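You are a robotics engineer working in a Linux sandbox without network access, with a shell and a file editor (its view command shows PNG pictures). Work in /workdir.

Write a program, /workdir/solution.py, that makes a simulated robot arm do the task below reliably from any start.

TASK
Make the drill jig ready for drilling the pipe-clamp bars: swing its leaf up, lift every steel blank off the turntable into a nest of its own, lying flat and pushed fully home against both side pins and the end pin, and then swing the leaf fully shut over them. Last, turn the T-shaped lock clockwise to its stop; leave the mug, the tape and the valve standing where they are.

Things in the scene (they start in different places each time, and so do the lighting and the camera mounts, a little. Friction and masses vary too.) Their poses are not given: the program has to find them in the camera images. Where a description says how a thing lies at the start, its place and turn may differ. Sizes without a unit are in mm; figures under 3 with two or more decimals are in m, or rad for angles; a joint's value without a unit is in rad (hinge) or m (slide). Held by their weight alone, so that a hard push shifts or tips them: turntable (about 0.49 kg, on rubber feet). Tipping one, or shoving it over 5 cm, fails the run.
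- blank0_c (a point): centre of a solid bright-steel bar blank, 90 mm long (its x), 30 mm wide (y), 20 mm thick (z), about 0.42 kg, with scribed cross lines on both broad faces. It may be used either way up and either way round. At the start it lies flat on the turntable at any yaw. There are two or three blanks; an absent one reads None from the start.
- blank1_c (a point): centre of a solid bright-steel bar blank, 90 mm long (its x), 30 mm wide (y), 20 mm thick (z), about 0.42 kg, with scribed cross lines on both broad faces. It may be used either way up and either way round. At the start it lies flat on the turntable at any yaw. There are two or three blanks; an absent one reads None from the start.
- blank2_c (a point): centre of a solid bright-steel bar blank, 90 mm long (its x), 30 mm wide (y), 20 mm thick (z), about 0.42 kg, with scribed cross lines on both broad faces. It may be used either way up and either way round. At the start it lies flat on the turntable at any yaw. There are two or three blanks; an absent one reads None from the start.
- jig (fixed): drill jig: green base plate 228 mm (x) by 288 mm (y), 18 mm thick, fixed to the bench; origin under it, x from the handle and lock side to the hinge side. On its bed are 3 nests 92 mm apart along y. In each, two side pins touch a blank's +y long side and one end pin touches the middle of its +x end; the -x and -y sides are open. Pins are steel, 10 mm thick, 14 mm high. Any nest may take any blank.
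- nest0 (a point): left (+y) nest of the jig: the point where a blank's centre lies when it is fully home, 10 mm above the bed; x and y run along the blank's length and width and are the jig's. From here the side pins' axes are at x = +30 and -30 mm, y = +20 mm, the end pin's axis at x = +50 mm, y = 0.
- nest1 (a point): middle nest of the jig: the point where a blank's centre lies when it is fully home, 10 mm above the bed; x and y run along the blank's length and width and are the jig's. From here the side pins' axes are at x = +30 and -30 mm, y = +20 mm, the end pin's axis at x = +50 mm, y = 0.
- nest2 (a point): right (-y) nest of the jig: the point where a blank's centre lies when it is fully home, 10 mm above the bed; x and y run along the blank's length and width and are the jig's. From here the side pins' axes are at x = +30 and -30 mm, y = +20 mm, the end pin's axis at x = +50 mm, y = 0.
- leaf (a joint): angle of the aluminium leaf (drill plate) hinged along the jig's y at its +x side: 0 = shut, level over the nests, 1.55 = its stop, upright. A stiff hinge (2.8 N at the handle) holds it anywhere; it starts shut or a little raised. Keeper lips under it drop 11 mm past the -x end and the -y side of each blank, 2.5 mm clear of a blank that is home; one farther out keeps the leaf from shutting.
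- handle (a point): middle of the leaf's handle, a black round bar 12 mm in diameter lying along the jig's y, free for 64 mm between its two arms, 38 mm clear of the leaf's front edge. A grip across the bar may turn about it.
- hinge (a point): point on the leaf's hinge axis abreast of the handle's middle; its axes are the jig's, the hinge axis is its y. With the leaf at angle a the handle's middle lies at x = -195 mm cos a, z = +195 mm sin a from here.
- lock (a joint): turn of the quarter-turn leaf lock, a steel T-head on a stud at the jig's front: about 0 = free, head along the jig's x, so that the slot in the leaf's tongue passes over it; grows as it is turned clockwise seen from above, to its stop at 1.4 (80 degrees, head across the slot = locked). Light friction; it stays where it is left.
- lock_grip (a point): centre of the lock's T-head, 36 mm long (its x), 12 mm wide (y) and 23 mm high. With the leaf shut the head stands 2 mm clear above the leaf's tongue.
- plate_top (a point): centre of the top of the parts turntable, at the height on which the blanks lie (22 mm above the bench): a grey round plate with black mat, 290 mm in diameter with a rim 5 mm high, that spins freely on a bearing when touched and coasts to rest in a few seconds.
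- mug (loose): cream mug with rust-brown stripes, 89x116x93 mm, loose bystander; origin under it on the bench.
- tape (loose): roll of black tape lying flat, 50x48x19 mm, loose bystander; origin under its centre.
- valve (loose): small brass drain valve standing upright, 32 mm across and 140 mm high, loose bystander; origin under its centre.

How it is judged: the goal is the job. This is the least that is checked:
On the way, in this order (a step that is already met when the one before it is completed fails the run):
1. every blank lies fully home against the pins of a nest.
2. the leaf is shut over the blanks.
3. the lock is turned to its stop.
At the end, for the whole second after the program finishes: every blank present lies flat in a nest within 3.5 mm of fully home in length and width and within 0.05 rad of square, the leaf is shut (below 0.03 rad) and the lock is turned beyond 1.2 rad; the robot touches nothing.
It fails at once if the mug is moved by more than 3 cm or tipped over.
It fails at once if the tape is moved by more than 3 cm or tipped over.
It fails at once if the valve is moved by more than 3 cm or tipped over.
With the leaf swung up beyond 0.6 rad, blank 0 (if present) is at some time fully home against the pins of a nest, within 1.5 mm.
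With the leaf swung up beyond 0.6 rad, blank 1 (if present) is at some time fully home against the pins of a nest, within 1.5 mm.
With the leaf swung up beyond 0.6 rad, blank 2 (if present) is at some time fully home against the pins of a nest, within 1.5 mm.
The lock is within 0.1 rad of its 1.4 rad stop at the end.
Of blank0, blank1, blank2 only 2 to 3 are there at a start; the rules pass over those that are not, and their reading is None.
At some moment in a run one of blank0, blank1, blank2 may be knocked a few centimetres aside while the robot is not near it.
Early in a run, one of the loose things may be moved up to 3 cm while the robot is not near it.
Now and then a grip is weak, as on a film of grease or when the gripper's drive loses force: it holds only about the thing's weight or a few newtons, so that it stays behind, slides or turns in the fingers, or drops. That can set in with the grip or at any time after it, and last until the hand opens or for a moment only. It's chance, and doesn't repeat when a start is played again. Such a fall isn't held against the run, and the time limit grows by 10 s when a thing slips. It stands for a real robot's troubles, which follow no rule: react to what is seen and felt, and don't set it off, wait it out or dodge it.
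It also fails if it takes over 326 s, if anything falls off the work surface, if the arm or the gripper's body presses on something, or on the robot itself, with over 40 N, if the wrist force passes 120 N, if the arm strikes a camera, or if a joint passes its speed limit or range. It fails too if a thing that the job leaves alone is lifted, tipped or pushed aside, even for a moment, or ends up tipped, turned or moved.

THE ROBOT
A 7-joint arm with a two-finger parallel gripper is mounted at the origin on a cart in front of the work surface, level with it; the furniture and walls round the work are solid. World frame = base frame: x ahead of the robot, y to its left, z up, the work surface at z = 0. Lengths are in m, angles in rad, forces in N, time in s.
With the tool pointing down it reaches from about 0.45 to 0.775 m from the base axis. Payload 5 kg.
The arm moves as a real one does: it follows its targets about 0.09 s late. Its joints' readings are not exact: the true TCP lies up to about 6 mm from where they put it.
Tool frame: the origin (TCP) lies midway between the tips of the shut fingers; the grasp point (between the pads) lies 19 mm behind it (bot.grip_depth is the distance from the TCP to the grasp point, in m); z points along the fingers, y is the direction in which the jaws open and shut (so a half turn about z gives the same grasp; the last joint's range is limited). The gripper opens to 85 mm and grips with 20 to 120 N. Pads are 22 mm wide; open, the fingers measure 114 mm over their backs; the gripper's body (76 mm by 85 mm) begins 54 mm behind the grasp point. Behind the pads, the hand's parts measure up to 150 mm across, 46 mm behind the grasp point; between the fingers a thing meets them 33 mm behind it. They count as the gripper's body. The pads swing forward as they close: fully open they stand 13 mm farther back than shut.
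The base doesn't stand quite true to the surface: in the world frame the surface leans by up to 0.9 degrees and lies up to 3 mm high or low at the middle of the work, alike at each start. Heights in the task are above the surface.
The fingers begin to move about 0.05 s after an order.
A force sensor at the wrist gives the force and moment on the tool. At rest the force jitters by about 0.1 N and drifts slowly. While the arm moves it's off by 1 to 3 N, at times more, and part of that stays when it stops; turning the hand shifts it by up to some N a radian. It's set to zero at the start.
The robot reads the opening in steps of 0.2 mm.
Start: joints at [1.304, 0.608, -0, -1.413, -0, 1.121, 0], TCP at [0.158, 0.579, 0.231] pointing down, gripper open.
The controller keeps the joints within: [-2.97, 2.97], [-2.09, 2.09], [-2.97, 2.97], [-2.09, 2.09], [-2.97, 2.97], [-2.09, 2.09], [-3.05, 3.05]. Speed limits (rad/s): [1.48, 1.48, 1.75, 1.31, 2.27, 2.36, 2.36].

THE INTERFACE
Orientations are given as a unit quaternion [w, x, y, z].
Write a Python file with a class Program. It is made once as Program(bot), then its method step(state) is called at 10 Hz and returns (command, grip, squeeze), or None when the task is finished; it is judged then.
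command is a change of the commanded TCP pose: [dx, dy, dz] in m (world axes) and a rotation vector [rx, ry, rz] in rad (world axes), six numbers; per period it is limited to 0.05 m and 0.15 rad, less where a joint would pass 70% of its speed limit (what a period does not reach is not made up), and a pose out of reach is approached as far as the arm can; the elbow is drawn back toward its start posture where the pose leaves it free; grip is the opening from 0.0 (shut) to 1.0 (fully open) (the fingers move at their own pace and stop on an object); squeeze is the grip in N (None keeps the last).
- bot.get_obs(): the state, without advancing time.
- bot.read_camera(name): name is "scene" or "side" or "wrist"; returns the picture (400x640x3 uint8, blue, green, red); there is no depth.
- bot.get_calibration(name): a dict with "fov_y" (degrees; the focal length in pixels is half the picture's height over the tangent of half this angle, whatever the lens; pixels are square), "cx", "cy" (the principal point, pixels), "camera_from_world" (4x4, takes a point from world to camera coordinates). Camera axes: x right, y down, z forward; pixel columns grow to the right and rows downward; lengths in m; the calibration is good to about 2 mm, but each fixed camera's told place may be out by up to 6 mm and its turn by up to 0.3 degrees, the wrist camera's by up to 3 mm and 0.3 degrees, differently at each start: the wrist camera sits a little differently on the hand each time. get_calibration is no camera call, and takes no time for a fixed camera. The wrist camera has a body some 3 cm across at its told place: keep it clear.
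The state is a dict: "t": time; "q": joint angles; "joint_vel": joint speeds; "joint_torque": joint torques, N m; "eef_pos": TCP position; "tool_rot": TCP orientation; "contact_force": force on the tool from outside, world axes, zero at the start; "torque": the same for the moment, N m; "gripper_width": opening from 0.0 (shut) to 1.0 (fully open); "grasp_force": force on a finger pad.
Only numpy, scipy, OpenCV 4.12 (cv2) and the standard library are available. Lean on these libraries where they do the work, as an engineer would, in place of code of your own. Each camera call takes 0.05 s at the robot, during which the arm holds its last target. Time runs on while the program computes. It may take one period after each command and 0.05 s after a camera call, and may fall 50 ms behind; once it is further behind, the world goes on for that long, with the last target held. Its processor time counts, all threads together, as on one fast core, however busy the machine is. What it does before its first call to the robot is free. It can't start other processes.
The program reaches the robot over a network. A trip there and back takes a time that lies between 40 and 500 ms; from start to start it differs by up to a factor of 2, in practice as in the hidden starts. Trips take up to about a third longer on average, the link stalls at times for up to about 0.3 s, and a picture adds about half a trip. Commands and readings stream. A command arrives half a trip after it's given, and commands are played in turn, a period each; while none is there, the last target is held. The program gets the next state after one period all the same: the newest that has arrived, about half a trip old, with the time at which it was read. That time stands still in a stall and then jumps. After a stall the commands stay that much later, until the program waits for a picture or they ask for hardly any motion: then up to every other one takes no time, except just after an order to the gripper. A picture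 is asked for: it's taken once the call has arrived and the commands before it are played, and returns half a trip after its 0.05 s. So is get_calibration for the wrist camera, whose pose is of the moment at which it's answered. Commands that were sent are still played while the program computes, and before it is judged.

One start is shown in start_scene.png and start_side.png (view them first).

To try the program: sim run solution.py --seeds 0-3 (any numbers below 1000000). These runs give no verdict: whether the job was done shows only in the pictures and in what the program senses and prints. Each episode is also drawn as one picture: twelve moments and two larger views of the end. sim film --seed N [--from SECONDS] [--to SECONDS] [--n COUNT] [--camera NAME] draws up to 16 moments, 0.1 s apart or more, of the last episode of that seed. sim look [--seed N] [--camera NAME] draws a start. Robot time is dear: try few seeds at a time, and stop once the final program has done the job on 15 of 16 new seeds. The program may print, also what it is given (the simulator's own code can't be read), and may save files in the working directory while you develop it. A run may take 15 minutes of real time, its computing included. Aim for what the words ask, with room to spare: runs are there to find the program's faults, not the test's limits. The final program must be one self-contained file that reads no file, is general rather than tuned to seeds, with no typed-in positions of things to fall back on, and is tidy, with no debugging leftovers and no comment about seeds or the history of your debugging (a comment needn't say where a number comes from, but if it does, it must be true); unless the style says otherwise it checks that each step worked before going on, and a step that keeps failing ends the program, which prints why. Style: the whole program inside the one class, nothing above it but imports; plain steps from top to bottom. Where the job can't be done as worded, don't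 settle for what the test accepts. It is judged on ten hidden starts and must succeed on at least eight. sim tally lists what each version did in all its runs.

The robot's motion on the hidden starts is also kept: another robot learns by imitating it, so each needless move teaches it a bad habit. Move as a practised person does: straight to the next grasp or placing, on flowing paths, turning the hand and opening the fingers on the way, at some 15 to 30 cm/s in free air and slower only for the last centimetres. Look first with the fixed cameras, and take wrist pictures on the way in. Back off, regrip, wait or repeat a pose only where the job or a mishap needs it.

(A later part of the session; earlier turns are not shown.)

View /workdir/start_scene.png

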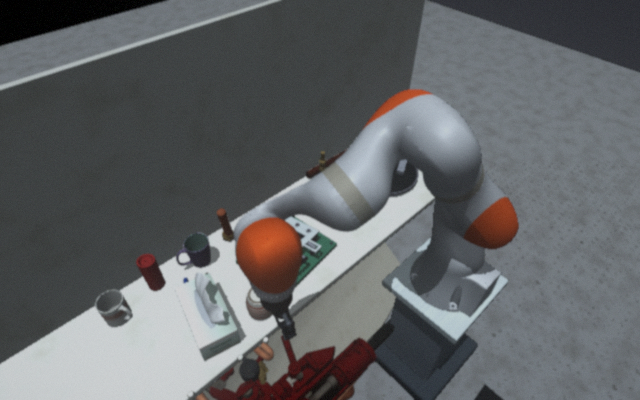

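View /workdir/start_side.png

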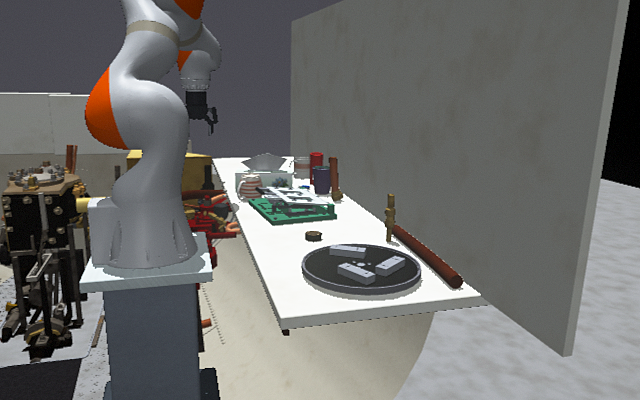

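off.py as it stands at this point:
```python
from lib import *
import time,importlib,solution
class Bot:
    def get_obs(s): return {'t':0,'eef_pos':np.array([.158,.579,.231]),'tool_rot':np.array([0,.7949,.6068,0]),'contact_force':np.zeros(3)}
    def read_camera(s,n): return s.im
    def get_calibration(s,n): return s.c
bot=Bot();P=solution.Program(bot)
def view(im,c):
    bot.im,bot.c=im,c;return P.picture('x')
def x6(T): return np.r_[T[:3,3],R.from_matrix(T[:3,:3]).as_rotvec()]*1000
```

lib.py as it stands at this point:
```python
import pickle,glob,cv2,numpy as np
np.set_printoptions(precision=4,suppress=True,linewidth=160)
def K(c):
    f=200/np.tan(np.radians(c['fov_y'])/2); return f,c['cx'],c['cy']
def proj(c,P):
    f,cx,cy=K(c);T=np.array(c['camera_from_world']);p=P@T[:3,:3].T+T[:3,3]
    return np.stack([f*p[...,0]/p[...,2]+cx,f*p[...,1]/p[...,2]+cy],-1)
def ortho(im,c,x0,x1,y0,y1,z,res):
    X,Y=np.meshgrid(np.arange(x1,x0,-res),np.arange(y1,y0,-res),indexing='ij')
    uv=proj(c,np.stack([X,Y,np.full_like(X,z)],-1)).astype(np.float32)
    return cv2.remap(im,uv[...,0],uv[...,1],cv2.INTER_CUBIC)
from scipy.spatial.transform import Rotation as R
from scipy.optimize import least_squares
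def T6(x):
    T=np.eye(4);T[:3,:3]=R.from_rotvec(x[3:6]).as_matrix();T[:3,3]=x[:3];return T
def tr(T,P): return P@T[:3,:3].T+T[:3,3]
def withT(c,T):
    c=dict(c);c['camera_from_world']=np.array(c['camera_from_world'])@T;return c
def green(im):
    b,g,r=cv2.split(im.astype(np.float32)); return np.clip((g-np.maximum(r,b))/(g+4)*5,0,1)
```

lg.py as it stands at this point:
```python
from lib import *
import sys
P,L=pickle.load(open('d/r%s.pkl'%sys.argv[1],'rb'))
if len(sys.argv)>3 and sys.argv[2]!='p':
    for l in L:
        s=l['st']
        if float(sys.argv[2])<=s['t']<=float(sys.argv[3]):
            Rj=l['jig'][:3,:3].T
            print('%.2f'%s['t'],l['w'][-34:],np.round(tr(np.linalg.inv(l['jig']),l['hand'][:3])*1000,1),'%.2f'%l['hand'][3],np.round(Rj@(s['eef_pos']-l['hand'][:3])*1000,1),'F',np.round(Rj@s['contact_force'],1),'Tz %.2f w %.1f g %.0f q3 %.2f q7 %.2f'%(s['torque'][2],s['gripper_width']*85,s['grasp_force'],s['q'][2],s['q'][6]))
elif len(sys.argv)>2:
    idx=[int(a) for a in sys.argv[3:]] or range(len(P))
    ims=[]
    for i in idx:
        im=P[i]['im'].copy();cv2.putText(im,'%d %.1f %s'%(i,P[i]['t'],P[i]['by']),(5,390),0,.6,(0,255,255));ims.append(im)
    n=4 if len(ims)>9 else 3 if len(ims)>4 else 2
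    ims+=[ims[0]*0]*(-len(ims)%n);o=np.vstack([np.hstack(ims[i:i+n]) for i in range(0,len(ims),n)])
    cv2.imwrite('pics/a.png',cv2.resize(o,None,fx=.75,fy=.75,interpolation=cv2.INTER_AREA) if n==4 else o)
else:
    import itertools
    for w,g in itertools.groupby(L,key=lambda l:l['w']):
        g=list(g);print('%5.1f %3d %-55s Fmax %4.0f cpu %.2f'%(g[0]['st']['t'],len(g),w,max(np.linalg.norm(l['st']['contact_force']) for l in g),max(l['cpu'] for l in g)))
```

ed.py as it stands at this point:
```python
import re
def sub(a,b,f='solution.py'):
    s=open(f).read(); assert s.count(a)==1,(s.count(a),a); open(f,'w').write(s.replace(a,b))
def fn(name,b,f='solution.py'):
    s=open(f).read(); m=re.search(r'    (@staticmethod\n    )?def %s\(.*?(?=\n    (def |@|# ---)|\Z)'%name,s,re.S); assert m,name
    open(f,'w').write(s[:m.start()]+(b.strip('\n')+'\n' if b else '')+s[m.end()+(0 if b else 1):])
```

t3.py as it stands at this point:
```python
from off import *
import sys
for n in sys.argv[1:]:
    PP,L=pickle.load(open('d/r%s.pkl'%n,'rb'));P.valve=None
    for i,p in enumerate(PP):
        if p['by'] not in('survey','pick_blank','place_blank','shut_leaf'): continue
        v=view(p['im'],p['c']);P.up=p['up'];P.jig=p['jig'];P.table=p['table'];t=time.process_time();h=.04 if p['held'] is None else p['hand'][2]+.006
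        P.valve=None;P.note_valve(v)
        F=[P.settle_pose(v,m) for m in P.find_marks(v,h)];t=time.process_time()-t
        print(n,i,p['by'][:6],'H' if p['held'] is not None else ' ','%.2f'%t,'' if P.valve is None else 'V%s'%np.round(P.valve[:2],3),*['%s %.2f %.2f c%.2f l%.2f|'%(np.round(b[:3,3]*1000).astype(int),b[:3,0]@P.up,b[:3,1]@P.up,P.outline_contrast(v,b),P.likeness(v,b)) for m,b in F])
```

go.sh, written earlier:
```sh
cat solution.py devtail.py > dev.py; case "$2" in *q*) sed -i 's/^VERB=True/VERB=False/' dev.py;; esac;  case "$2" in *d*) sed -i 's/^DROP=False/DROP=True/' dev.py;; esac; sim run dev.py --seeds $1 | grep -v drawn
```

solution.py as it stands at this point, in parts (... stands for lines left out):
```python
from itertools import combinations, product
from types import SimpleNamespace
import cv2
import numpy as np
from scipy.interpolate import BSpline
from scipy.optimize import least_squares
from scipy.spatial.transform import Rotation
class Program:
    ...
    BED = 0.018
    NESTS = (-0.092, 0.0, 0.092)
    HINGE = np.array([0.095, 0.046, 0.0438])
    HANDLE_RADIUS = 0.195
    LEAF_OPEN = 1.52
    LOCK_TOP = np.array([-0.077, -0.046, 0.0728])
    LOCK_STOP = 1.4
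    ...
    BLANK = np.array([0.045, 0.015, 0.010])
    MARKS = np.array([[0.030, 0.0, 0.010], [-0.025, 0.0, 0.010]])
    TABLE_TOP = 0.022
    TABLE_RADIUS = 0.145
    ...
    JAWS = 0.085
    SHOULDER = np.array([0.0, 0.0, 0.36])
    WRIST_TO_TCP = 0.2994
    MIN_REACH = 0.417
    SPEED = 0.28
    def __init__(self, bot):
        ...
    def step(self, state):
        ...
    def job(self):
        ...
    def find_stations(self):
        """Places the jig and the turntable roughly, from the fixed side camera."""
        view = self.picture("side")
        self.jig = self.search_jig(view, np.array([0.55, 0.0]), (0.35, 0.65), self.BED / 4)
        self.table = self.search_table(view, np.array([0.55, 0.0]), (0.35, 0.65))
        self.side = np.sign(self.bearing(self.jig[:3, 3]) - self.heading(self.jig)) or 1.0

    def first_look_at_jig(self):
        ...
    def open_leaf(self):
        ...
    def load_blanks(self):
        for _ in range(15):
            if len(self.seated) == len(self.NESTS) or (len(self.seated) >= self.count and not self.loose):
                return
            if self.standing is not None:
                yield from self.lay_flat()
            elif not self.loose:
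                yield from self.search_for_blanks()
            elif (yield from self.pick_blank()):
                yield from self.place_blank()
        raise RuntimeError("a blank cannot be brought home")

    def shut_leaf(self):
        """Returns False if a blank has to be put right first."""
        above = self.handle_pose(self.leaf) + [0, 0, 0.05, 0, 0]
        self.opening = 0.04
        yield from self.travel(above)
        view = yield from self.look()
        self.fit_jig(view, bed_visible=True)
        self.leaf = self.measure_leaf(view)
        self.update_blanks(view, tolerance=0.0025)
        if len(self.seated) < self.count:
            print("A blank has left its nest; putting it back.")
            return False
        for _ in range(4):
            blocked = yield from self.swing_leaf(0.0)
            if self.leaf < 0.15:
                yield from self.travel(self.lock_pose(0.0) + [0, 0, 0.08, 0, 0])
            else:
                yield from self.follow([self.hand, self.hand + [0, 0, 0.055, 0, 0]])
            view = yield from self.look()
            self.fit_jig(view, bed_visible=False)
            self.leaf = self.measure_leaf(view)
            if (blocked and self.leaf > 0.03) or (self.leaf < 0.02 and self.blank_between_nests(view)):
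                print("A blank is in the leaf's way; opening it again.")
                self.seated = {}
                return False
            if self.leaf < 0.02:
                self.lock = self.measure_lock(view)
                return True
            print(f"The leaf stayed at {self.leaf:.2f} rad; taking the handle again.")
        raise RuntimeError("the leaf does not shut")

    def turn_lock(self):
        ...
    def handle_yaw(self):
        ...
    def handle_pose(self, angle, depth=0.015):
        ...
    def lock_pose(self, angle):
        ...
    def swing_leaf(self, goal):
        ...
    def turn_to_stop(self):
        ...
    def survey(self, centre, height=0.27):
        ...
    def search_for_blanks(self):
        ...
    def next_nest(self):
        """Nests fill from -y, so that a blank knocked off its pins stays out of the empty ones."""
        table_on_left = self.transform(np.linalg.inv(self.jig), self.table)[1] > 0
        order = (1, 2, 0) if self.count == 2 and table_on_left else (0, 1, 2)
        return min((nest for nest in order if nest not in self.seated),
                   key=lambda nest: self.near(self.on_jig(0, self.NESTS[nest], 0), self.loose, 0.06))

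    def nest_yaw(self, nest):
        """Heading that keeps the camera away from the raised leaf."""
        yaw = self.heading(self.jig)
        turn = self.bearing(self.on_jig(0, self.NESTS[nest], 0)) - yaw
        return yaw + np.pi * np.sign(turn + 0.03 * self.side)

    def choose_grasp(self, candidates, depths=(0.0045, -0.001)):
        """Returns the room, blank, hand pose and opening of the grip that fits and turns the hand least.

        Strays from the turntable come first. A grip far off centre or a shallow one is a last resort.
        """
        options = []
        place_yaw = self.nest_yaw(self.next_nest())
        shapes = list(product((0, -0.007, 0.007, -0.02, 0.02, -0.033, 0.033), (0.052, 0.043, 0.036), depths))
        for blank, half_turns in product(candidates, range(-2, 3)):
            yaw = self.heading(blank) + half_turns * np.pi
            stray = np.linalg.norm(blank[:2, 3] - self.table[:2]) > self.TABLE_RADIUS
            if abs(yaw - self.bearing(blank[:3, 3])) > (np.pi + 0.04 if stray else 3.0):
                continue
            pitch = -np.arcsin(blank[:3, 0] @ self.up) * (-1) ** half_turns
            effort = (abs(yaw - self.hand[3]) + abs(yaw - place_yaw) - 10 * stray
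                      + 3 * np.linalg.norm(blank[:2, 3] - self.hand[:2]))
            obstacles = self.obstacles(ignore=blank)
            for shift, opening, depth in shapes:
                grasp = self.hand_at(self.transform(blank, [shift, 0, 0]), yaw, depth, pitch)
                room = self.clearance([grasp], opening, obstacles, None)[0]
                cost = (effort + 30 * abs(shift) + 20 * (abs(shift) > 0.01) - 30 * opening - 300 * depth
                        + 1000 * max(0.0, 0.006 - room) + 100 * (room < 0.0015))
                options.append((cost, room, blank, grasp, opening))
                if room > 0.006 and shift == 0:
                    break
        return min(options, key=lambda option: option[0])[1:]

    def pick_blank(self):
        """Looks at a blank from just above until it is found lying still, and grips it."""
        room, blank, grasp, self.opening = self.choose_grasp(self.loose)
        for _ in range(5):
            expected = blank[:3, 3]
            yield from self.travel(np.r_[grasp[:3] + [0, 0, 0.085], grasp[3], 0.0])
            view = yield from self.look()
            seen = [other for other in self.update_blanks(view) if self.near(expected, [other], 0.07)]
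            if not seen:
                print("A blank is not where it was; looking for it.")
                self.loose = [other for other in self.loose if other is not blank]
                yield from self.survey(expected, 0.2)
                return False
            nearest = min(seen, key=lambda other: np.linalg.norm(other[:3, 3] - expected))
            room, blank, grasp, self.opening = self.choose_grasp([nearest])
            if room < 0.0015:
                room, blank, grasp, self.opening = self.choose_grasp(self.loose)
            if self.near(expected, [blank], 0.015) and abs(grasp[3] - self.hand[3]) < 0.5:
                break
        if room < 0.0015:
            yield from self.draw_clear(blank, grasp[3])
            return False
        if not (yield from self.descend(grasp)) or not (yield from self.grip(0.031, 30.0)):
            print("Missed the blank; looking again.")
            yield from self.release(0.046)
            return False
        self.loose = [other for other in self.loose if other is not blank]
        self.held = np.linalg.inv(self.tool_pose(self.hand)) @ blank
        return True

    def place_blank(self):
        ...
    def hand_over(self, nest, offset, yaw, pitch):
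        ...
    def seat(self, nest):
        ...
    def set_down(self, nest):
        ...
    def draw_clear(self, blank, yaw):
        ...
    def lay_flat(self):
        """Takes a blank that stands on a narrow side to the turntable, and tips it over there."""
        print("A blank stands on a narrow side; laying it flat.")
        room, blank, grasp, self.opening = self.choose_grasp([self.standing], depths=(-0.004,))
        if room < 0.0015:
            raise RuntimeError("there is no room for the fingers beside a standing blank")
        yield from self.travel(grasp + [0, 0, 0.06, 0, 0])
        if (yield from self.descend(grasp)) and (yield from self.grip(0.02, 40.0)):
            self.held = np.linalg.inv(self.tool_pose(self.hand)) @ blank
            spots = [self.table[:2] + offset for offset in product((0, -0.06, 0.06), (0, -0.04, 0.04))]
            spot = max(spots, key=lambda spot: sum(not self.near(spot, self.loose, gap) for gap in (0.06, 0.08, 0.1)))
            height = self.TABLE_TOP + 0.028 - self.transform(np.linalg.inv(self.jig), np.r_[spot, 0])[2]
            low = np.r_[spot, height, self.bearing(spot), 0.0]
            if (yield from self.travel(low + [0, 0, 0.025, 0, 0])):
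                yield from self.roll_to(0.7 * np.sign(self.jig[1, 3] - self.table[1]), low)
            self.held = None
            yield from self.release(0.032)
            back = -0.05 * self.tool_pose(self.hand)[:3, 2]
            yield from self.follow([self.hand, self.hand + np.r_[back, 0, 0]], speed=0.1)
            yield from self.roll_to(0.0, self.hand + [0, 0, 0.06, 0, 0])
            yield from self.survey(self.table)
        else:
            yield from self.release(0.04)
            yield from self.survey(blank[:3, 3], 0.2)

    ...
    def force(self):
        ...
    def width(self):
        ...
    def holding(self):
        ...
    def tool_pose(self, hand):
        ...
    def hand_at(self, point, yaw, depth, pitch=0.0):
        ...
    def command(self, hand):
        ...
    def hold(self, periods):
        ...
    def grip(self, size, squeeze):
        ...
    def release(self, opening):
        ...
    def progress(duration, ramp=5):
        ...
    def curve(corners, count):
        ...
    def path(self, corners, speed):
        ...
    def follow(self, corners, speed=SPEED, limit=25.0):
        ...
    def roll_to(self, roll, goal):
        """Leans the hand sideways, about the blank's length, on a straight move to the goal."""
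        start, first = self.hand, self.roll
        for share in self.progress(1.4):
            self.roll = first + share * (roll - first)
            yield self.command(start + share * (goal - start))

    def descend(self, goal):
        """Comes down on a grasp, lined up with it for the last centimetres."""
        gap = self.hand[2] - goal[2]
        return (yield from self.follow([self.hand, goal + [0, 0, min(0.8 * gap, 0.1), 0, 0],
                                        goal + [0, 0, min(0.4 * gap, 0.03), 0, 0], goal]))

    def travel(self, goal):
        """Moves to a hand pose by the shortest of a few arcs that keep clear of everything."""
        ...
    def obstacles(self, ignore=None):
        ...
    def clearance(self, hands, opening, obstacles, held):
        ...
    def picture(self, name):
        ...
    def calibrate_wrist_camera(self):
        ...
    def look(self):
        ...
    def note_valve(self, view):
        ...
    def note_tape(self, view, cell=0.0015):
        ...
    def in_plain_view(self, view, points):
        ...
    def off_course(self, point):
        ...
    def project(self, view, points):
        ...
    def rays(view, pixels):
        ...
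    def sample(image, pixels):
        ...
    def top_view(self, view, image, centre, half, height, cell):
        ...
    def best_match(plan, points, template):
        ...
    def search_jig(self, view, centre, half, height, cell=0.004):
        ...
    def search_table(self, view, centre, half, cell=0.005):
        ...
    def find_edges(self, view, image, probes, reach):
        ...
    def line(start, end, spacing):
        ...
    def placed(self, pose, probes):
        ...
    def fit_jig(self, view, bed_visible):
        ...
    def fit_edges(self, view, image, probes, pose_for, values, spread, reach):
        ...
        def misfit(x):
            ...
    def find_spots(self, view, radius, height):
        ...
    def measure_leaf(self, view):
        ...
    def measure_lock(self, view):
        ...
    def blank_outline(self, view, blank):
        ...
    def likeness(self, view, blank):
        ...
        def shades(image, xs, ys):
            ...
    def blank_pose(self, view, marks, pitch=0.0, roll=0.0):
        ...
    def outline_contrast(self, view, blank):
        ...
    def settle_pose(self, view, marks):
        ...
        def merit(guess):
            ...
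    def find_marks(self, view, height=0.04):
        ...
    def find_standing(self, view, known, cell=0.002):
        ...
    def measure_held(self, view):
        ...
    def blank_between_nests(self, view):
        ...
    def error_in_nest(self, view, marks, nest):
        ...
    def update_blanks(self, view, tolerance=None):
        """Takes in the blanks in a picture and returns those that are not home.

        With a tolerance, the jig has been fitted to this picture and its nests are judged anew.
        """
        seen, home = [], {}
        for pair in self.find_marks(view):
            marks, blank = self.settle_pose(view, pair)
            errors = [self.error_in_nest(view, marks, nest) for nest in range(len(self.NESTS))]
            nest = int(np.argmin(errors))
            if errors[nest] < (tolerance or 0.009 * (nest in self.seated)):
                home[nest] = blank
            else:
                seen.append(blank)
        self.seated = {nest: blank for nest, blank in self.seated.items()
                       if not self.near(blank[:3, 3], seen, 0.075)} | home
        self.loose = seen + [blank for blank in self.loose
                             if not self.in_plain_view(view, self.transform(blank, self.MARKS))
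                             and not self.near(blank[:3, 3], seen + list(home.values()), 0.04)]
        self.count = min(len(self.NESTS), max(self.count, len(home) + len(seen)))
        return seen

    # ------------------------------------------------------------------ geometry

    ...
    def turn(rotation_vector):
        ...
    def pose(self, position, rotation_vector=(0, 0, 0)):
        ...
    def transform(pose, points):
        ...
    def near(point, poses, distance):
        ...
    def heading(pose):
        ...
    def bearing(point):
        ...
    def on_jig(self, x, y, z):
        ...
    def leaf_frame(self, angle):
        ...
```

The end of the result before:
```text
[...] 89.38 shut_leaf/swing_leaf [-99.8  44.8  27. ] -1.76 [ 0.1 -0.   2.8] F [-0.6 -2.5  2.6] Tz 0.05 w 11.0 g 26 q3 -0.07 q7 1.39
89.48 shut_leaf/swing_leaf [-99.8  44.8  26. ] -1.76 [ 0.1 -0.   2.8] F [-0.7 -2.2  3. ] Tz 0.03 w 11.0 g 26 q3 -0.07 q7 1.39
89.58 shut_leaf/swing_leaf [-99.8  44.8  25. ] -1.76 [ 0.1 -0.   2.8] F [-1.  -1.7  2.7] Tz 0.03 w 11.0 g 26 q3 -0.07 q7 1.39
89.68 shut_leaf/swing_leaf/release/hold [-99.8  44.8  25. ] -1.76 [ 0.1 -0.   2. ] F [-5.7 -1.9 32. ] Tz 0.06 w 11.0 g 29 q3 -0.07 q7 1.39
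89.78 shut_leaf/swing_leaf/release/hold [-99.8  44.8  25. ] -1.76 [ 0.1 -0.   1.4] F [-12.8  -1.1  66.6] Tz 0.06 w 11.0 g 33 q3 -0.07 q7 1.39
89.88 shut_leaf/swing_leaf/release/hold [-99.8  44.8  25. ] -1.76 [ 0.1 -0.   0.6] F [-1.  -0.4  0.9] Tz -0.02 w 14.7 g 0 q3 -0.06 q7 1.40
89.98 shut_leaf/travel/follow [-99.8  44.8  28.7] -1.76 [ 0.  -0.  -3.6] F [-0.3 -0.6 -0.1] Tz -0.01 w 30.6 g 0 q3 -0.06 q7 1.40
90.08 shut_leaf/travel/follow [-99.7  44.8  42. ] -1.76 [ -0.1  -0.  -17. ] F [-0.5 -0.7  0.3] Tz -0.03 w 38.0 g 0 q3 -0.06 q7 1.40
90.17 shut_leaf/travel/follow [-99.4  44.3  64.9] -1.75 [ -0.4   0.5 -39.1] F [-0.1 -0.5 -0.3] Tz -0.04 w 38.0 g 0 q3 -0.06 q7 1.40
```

```bash
cd /workdir && sim film --seed 16 --from 52.0 --to 52.8 --n 6 --camera wrist; cat > t11.py <<'EOF'
from off import *
import sys,glob
for f in sorted(glob.glob('d/r*.pkl')):
    PP,L=pickle.load(open(f,'rb'))
    for i,p in enumerate(PP):
        if p['by']!='shut_leaf' or p['leaf']<1.2 or p.get('table') is None: continue
        v=view(p['im'],p['c']);P.up=p['up'];P.jig=p['jig'];P.table=p['table']
        o=[]
        for k in range(2):
            P.fit_jig(v,True)
            o.append(np.round([min(P.error_in_nest(v,P.settle_pose(v,m)[0],n) for n in range(3))*1000 for m in P.find_marks(v)],1))
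            o.append(np.round(x6(np.linalg.inv(p['jig'])@P.jig),1))
        print(f,i,*o)
EOF
python3 t11.py
```

View /workdir/pics/part_2_16.png

```text
picture: /workdir/pics/part_2_16.png
d/r10722.pkl 10 [0.4] [-4.7  1.4  1.   3.2  1.6 -1.3] [0.4] [-4.7  1.4  1.   3.4  1.8 -1.3]
d/r30368.pkl 17 [0.2 3.2] [ 2.   3.8  1.1  8.5 -0.2 -3.9] [0.2 3.2] [ 2.   3.8  1.   8.6 -0.2 -3.9]
d/r30368.pkl 21 [0.2 0.4] [ 2.1  3.8  1.4  8.1 -1.5 -3.9] [0.2 0.4] [ 2.1  3.8  1.4  8.6 -1.9 -4. ]
d/r34500.pkl 15 [0.1 0.3 0.4] [-2.1  1.6 -0.6  1.6 -4.1  1.4] [0.1 0.3 0.4] [-2.2  1.6 -0.6  2.  -4.5  1.3]
d/r37056.pkl 27 [0.4 0.2 0.2] [-2.7  1.5  0.2 -8.7  0.7  1.9] [0.4 0.1 0.2] [-2.7  1.5  0.2 -9.   0.9  2. ]
d/r50944.pkl 25 [0.2 0.2] [-2.4  1.7  2.2  6.   1.7 -2. ] [0.2 0.2] [-2.4  1.7  2.2  6.3  1.9 -2. ]
d/r73856.pkl 20 [0.2] [ 1.3  0.6  1.2  4.2 -4.9 -1.6] [0.2] [ 1.3  0.6  1.2  4.3 -5.2 -1.7]
d/r80064.pkl 16 [0.2] [-1.1 -0.1  0.3  5.2  1.7 -2.1] [0.2] [-1.1 -0.1  0.3  5.4  1.9 -2.2]
d/r90096.pkl 14 [ 0.3 42.4] [-2.4 -0.8  1.  -0.2  2.  -1.3] [ 0.3 42.4] [-2.4 -0.8  1.  -0.1  1.9 -1.3]
d/r90096.pkl 21 [0.  0.2] [-2.3 -0.8  1.1  0.4  0.2 -1.4] [0.  0.2] [-2.3 -0.8  1.1  0.5  0.1 -1.4]
d/r90097.pkl 11 [0.1] [ 0.6  1.1  0.4  4.6 -4.5 -1.2] [0.1] [ 0.6  1.1  0.4  4.9 -5.1 -1.2]
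d/r90102.pkl 14 [0.  0.1 0.2] [-1.6  4.3 -0.2  1.3  0.2 -3. ] [0.  0.1 0.2] [-1.6  4.3 -0.2  1.4  0.2 -3. ]
d/r90103.pkl 14 [0.2 0.4 0.2] [-0.6  0.7  1.1 -6.5  2.6  2.3] [0.2 0.4 0.2] [-0.6  0.7  1.1 -7.   3.1  2.4]
d/r90111.pkl 11 [0.4] [-0.4  2.7  0.1  4.5 -5.  -2.1] [0.4] [-0.3  2.7  0.2  4.9 -5.7 -2.3]
d/r90118.pkl 11 [0.1] [-2.   0.5  1.7  4.6  2.6 -1.2] [0.1] [-2.   0.5  1.7  4.9  2.9 -1.3]
```

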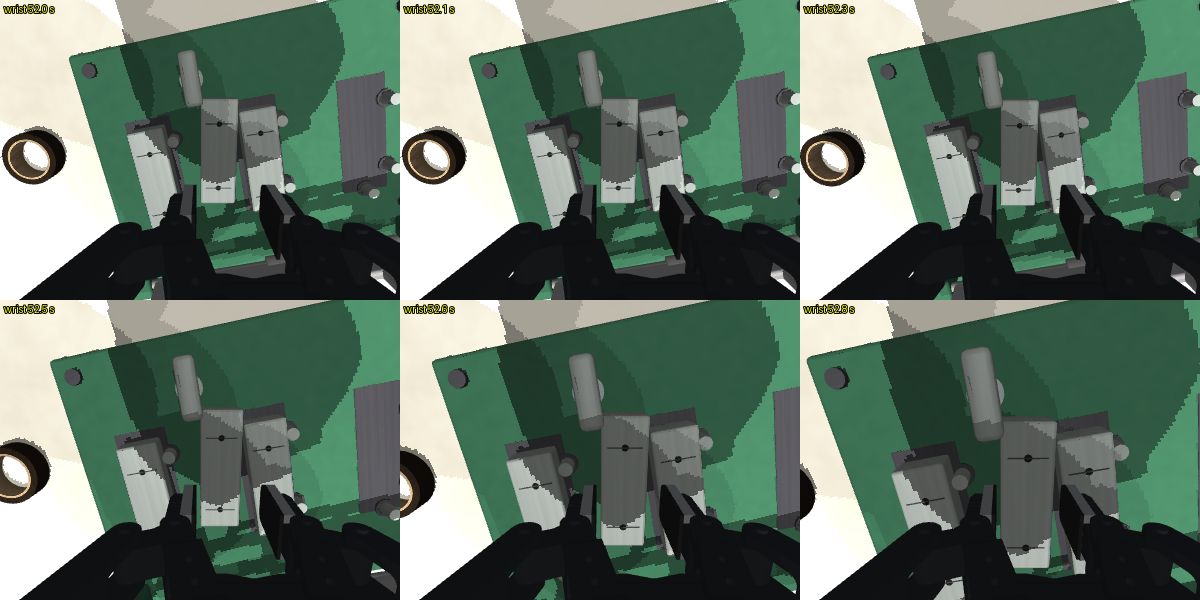

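```bash
cd /workdir && cat > t12.py <<'EOF'
from lib import *
import glob
for f in sorted(glob.glob('d/r*.pkl')):
    PP,L=pickle.load(open(f,'rb'))
    o=[]
    for l in L:
        if l['w'].endswith('look/hold') or l['w'].endswith('seat/hold'):
            h=l['hand'];e=abs(h[3]-np.arctan2(h[1],h[0]))-np.pi
            if e>-.1:
                Rm=R.from_quat(l['st']['tool_rot'],scalar_first=True).as_matrix()
                o.append('e%.2f err%.3f q3 %.2f q7 %.2f|'%(e,(np.arctan2(Rm[1,0],Rm[0,0])-h[3]+np.pi)%(2*np.pi)-np.pi,l['st']['q'][2],l['st']['q'][6]))
    print(f,*o[:6])
EOF
python3 t12.py; python3 lg.py 30368 53.3 53.6
```

```text
d/r02232.pkl
d/r08920.pkl
d/r10722.pkl
d/r30368.pkl e-0.01 err-0.005 q3 0.56 q7 -2.64| e0.05 err-0.000 q3 0.38 q7 -2.99| e0.00 err0.051 q3 -0.76 q7 2.55| e-0.03 err-0.047 q3 0.69 q7 -2.51| e-0.04 err-0.000 q3 0.37 q7 -2.76| e0.05 err-0.000 q3 0.40 q7 -2.98|
d/r34500.pkl e-0.10 err-0.000 q3 -0.35 q7 2.69|
d/r37056.pkl e-0.02 err0.010 q3 -0.18 q7 2.97| e-0.08 err-0.000 q3 -0.21 q7 2.93| e0.00 err0.002 q3 -0.43 q7 2.75| e0.01 err-0.001 q3 -0.30 q7 2.85| e-0.07 err-0.000 q3 -0.34 q7 2.86|
d/r50944.pkl
d/r73856.pkl
d/r80064.pkl
d/r90096.pkl
d/r90097.pkl
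d/r90102.pkl e-0.03 err-0.036 q3 0.72 q7 -2.52| e-0.03 err0.000 q3 0.51 q7 -2.66| e0.06 err-0.000 q3 0.40 q7 -2.96|
d/r90103.pkl
d/r90104.pkl e-0.08 err0.024 q3 -0.45 q7 2.65| e-0.07 err-0.000 q3 -0.30 q7 2.77|
d/r90111.pkl
d/r90112.pkl
d/r90118.pkl
d/r91256.pkl
53.32 ad_blanks/pick_blank/travel/follow [ -8.   75.8 108.4] -3.31 [-6.1 -1.1  1.4] F [-0.1 -0.3 -0.2] Tz -0.01 w 52.0 g 0 q3 -0.77 q7 2.34
53.41 ad_blanks/pick_blank/travel/follow [ -7.5  75.9 108.3] -3.33 [-3.7 -0.7  0.9] F [ 0.  -1.   1.3] Tz -0.02 w 52.0 g 0 q3 -0.77 q7 2.45
53.52 load_blanks/pick_blank/look/hold [ -7.5  75.9 108.3] -3.33 [-1.3 -0.2  0.3] F [-0.2 -0.4  0.3] Tz -0.00 w 52.0 g 0 q3 -0.76 q7 2.55
```

```bash
cd /workdir && cat > e13.py <<'EOF'
from ed import *
fn('nest_yaw','''
    def nest_yaw(self, nest):
        """Heading that keeps the camera away from the raised leaf, the way round that the last joint allows."""
        yaw = self.heading(self.jig)
        turn = self.bearing(self.on_jig(0, self.NESTS[nest], 0)) - yaw
        return yaw + np.copysign(np.pi, turn if abs(turn) > 0.07 else self.hand[3] - yaw)
''')
sub('np.pi + 0.04 if stray','np.pi + 0.15 if stray')
sub('''        above = self.handle_pose(self.leaf) + [0, 0, 0.05, 0, 0]
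''','''        self.side = np.copysign(1, self.hand[3] - self.heading(self.jig))
        above = self.handle_pose(self.leaf) + [0, 0, 0.05, 0, 0]
''')
sub('np.sign(self.bearing(self.jig[:3, 3]) - self.heading(self.jig)) or 1.0','np.copysign(1, self.bearing(self.jig[:3, 3]) - self.heading(self.jig))')
sub('tolerance=0.0025','tolerance=0.004')
sub('''        self.seated = {nest: blank for nest, blank in self.seated.items()
                       if not self.near(blank[:3, 3], seen, 0.075)} | home
''','')
sub('''        self.count = min(len(self.NESTS), max(self.count, len(home) + len(seen)))
''','''        self.count = min(len(self.NESTS), max(self.count, len(home) + len(seen)))
        one_too_many = len(self.seated | home) + len(self.loose) > self.count
        self.seated = {nest: blank for nest, blank in self.seated.items()
                       if not self.near(blank[:3, 3], seen, 0.085 if one_too_many else 0.028)} | home
''')
sub('''            stray = np.linalg.norm(blank[:2, 3] - self.table[:2]) > self.TABLE_RADIUS
''','''            stray = self.is_stray(blank)
''')
sub('''    def choose_grasp(''','''    def is_stray(self, blank):
        return not self.near(self.table, [blank], self.TABLE_RADIUS)

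    def choose_grasp(''')
sub('if not (yield from self.descend(grasp)) or not (yield from self.grip(0.031, 30.0)):',
    'if not (yield from self.descend(grasp, self.is_stray(blank))) or not (yield from self.grip(0.031, 30.0)):')
sub('if (yield from self.descend(grasp)) and (yield from self.grip(0.02, 40.0)):','if (yield from self.descend(grasp, True)) and (yield from self.grip(0.02, 30.0)):')
sub('''    def descend(self, goal):
        """Comes down on a grasp, lined up with it for the last centimetres."""
''','''    def descend(self, goal, feeling=False):
        """Comes down on a grasp, lined up with it for the last centimetres, and if asked by feel."""
        if feeling:
            return ((yield from self.descend(goal + [0, 0, 0.017, 0, 0]))
                    and (yield from self.follow([self.hand, goal], speed=0.007, limit=8.0)))
''')
sub('product((0, -0.06, 0.06), (0, -0.04, 0.04))]','product((0, -0.04, 0.04), repeat=2)]')
sub('self.TABLE_TOP + 0.028 -','self.TABLE_TOP + 0.027 -')
sub('''self.roll_to(0.7 * np.sign(self.jig[1, 3] - self.table[1]), low)
''','''self.roll_to(0.75 * np.sign(self.jig[1, 3] - self.table[1]), low)
                yield from self.follow([low, low - [0, 0, 0.013, 0, 0]], speed=0.003, limit=3.0)
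''')
sub('''            if self.standing is not None:
                yield from self.lay_flat()
''','''            if self.standing is not None:
                yield from self.lay_flat()
''')
EOF
python3 e13.py; sh go.sh 16-17 qd
```

```text
seed 16: ran (75.28 s, 4.07 s of it while the program computed)
  peaks (forces smoothed over 0.04 s; joint_speed as a share of its limit): {'wrist_N': 109.34, 'joint_speed': 0.53}
  printed:
       14.9 FORCED DROP [ 0.43581411 -0.07105394  0.07125699]
    The blank slipped out of the fingers; looking for it.
       33.8 FORCED DROP [ 0.39328337 -0.01770437  0.14705148]
    The blank slipped out of the fingers; looking for it.
       53.7 FORCED DROP [0.44950096 0.2223508  0.09730211]
    The blank slipped out of the fingers; looking for it.
    There is no room for the fingers beside a blank; drawing it clear.
    There is no room for the fingers beside a blank; drawing it clear.
    A blank is not where it was; looking for it.
    Stopped: the turntable is not in sight
    log 02232
seed 17: ran (55.68 s, 5.04 s of it while the program computed)
  peaks (forces smoothed over 0.04 s; joint_speed as a share of its limit): {'wrist_N': 18.13, 'joint_speed': 0.53}
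  printed:
       15.8 FORCED DROP [ 0.44088588 -0.01899233  0.06856025]
    The blank slipped out of the fingers; looking for it.
    A blank stands on a narrow side; laying it flat.
    Stopped: a blank is nowhere to be seen
    log 08920
2 run
```

```bash
cd /workdir && python3 lg.py 02232 | tail -22; python3 t3.py 02232 | tail -8; python3 lg.py 02232 p 16 17 18 19 20 21; cp pics/a.png pics/b.png;  python3 lg.py 08920 | tail -32; python3 lg.py 08920 p; python3 t3.py 08920
```

View /workdir/pics/b.png

View /workdir/pics/a.png

```text
 56.9   1 load_blanks/pick_blank/look/hold                        Fmax    1 cpu 0.00
 57.0   8 load_blanks/pick_blank/draw_clear/descend/follow        Fmax    2 cpu 0.36
 58.4  28 load_blanks/pick_blank/draw_clear                       Fmax    1 cpu 0.00
 61.2  15 load_blanks/pick_blank/draw_clear/follow                Fmax   70 cpu 0.00
 62.7   2 load_blanks/pick_blank/travel/follow                    Fmax   97 cpu 0.06
 62.9   1 load_blanks/pick_blank/look/hold                        Fmax   44 cpu 0.00
 63.0   2 load_blanks/pick_blank/travel/follow                    Fmax   34 cpu 0.21
 63.6   1 load_blanks/pick_blank/look/hold                        Fmax    4 cpu 0.00
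 63.7   5 load_blanks/pick_blank/draw_clear/descend/follow        Fmax    7 cpu 0.16
 64.5  24 load_blanks/pick_blank/draw_clear                       Fmax    6 cpu 0.00
 66.9  11 load_blanks/pick_blank/draw_clear/follow                Fmax   19 cpu 0.00
 68.0   3 load_blanks/pick_blank/travel/follow                    Fmax   67 cpu 0.06
 68.3   1 load_blanks/pick_blank/look/hold                        Fmax   72 cpu 0.00
 68.4   3 load_blanks/pick_blank/survey/travel/follow             Fmax  100 cpu 0.06
 69.0   1 load_blanks/pick_blank/survey/look/hold                 Fmax   86 cpu 0.00
 69.1   3 load_blanks/search_for_blanks/survey/travel/follow      Fmax   98 cpu 1.03
 70.4   1 load_blanks/search_for_blanks/survey/look/hold          Fmax   91 cpu 0.00
 70.5   3 load_blanks/search_for_blanks/survey/travel/follow      Fmax  101 cpu 1.11
 72.0   1 load_blanks/search_for_blanks/survey/look/hold          Fmax   93 cpu 0.00
 72.1   3 load_blanks/search_for_blanks/survey/travel/follow      Fmax  106 cpu 1.03
 73.7   1 load_blanks/search_for_blanks/survey/look/hold          Fmax   94 cpu 0.00
 73.8   1                                                         Fmax  105 cpu 0.02
02232 17 pick_b   0.12  [446 201  33] 0.00 -0.00 c0.89 l0.91| [465 234  34] 0.00 0.00 c0.73 l0.80|
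02232 18 pick_b   0.11  [412 209  33] -0.00 -0.00 c0.76 l0.80|
02232 19 pick_b   0.02  [414 209  33] -0.00 0.00 c0.81 l0.78|
02232 20 pick_b   0.01 
02232 21 survey   0.01 
02232 22 survey   0.01 
02232 23 survey   0.01 
02232 24 survey   0.01 
 18.0   1 load_blanks/place_blank/survey/look/hold                Fmax    0 cpu 0.00
 18.1  12 load_blanks/lay_flat/travel/follow                      Fmax    4 cpu 1.03
 20.5   7 load_blanks/lay_flat/descend/descend/follow             Fmax    2 cpu 0.00
 21.2  28 load_blanks/lay_flat/descend/follow                     Fmax    1 cpu 0.00
 24.0   5 load_blanks/lay_flat/grip/hold                          Fmax   10 cpu 0.00
 24.5  31 load_blanks/lay_flat/travel/follow                      Fmax   10 cpu 0.01
 27.6  18 load_blanks/lay_flat/roll_to                            Fmax    4 cpu 0.00
 29.3  19 load_blanks/lay_flat/follow                             Fmax    4 cpu 0.00
 31.3   3 load_blanks/lay_flat/release/hold                       Fmax    8 cpu 0.00
 31.6   9 load_blanks/lay_flat/follow                             Fmax    1 cpu 0.00
 32.5  18 load_blanks/lay_flat/roll_to                            Fmax    2 cpu 0.00
 34.3  11 load_blanks/lay_flat/survey/travel/follow               Fmax    2 cpu 0.00
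 35.4   1 load_blanks/lay_flat/survey/look/hold                   Fmax    1 cpu 0.00
 35.5  19 load_blanks/pick_blank/travel/follow                    Fmax    2 cpu 0.94
 38.7   1 load_blanks/pick_blank/look/hold                        Fmax    1 cpu 0.00
 38.8   8 load_blanks/pick_blank/descend/follow                   Fmax    3 cpu 0.02
 39.8   6 load_blanks/pick_blank/grip/hold                        Fmax   12 cpu 0.00
 40.4  26 load_blanks/place_blank/travel/follow                   Fmax    7 cpu 0.04
 43.0   1 load_blanks/place_blank/look/hold                       Fmax    4 cpu 0.00
 43.1  12 load_blanks/place_blank/seat/follow                     Fmax    4 cpu 0.03
 44.6   1 load_blanks/place_blank/seat                            Fmax   10 cpu 0.00
 44.7   1 load_blanks/place_blank/seat/hold                       Fmax   13 cpu 0.00
 44.8   2 load_blanks/place_blank/release/hold                    Fmax    5 cpu 0.00
 45.0  10 load_blanks/place_blank/follow                          Fmax    2 cpu 0.00
 46.0   1 load_blanks/place_blank/look/hold                       Fmax    1 cpu 0.00
 46.1  11 load_blanks/search_for_blanks/survey/travel/follow      Fmax    2 cpu 0.03
 47.4   1 load_blanks/search_for_blanks/survey/look/hold          Fmax    1 cpu 0.00
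 47.5  15 load_blanks/search_for_blanks/survey/travel/follow      Fmax    3 cpu 0.91
 50.3   1 load_blanks/search_for_blanks/survey/look/hold          Fmax    0 cpu 0.00
 50.4  14 load_blanks/search_for_blanks/survey/travel/follow      Fmax    3 cpu 1.04
 53.1   1 load_blanks/search_for_blanks/survey/look/hold          Fmax    1 cpu 0.00
 53.1   1                                                         Fmax    1 cpu 0.87
08920 4 survey   0.03 V[0.662 0.024] [559 186  37] -0.00 -0.00 c1.00 l1.00| [488 280  38] 0.00 0.00 c1.00 l1.00|
08920 5 pick_b   0.01 V[0.662 0.025] [488 281  41] -0.00 0.00 c0.99 l1.00| [559 188  38] -0.00 -0.00 c1.00 l0.91|
08920 6 survey   0.01 
08920 7 survey   0.03 V[0.666 0.025] [494 285  38] 0.00 -0.00 c1.00 l1.00|
08920 8 pick_b   0.01  [494 283  39] 0.00 -0.00 c0.96 l0.89|
08920 9 place_ H 0.12  [ 448 -264   50] -0.00 -0.00 c0.79 l0.92|
08920 10 place_   0.01  [ 454 -261   30] 0.00 0.00 c0.96 l0.91|
08920 11 survey   0.02  [ 453 -261   29] 0.00 -0.00 c1.00 l1.00|
08920 12 survey   0.03 V[0.663 0.021] [ 451 -263   29] -0.00 -0.00 c0.97 l1.00|
08920 13 survey   0.05 V[0.662 0.024]
```

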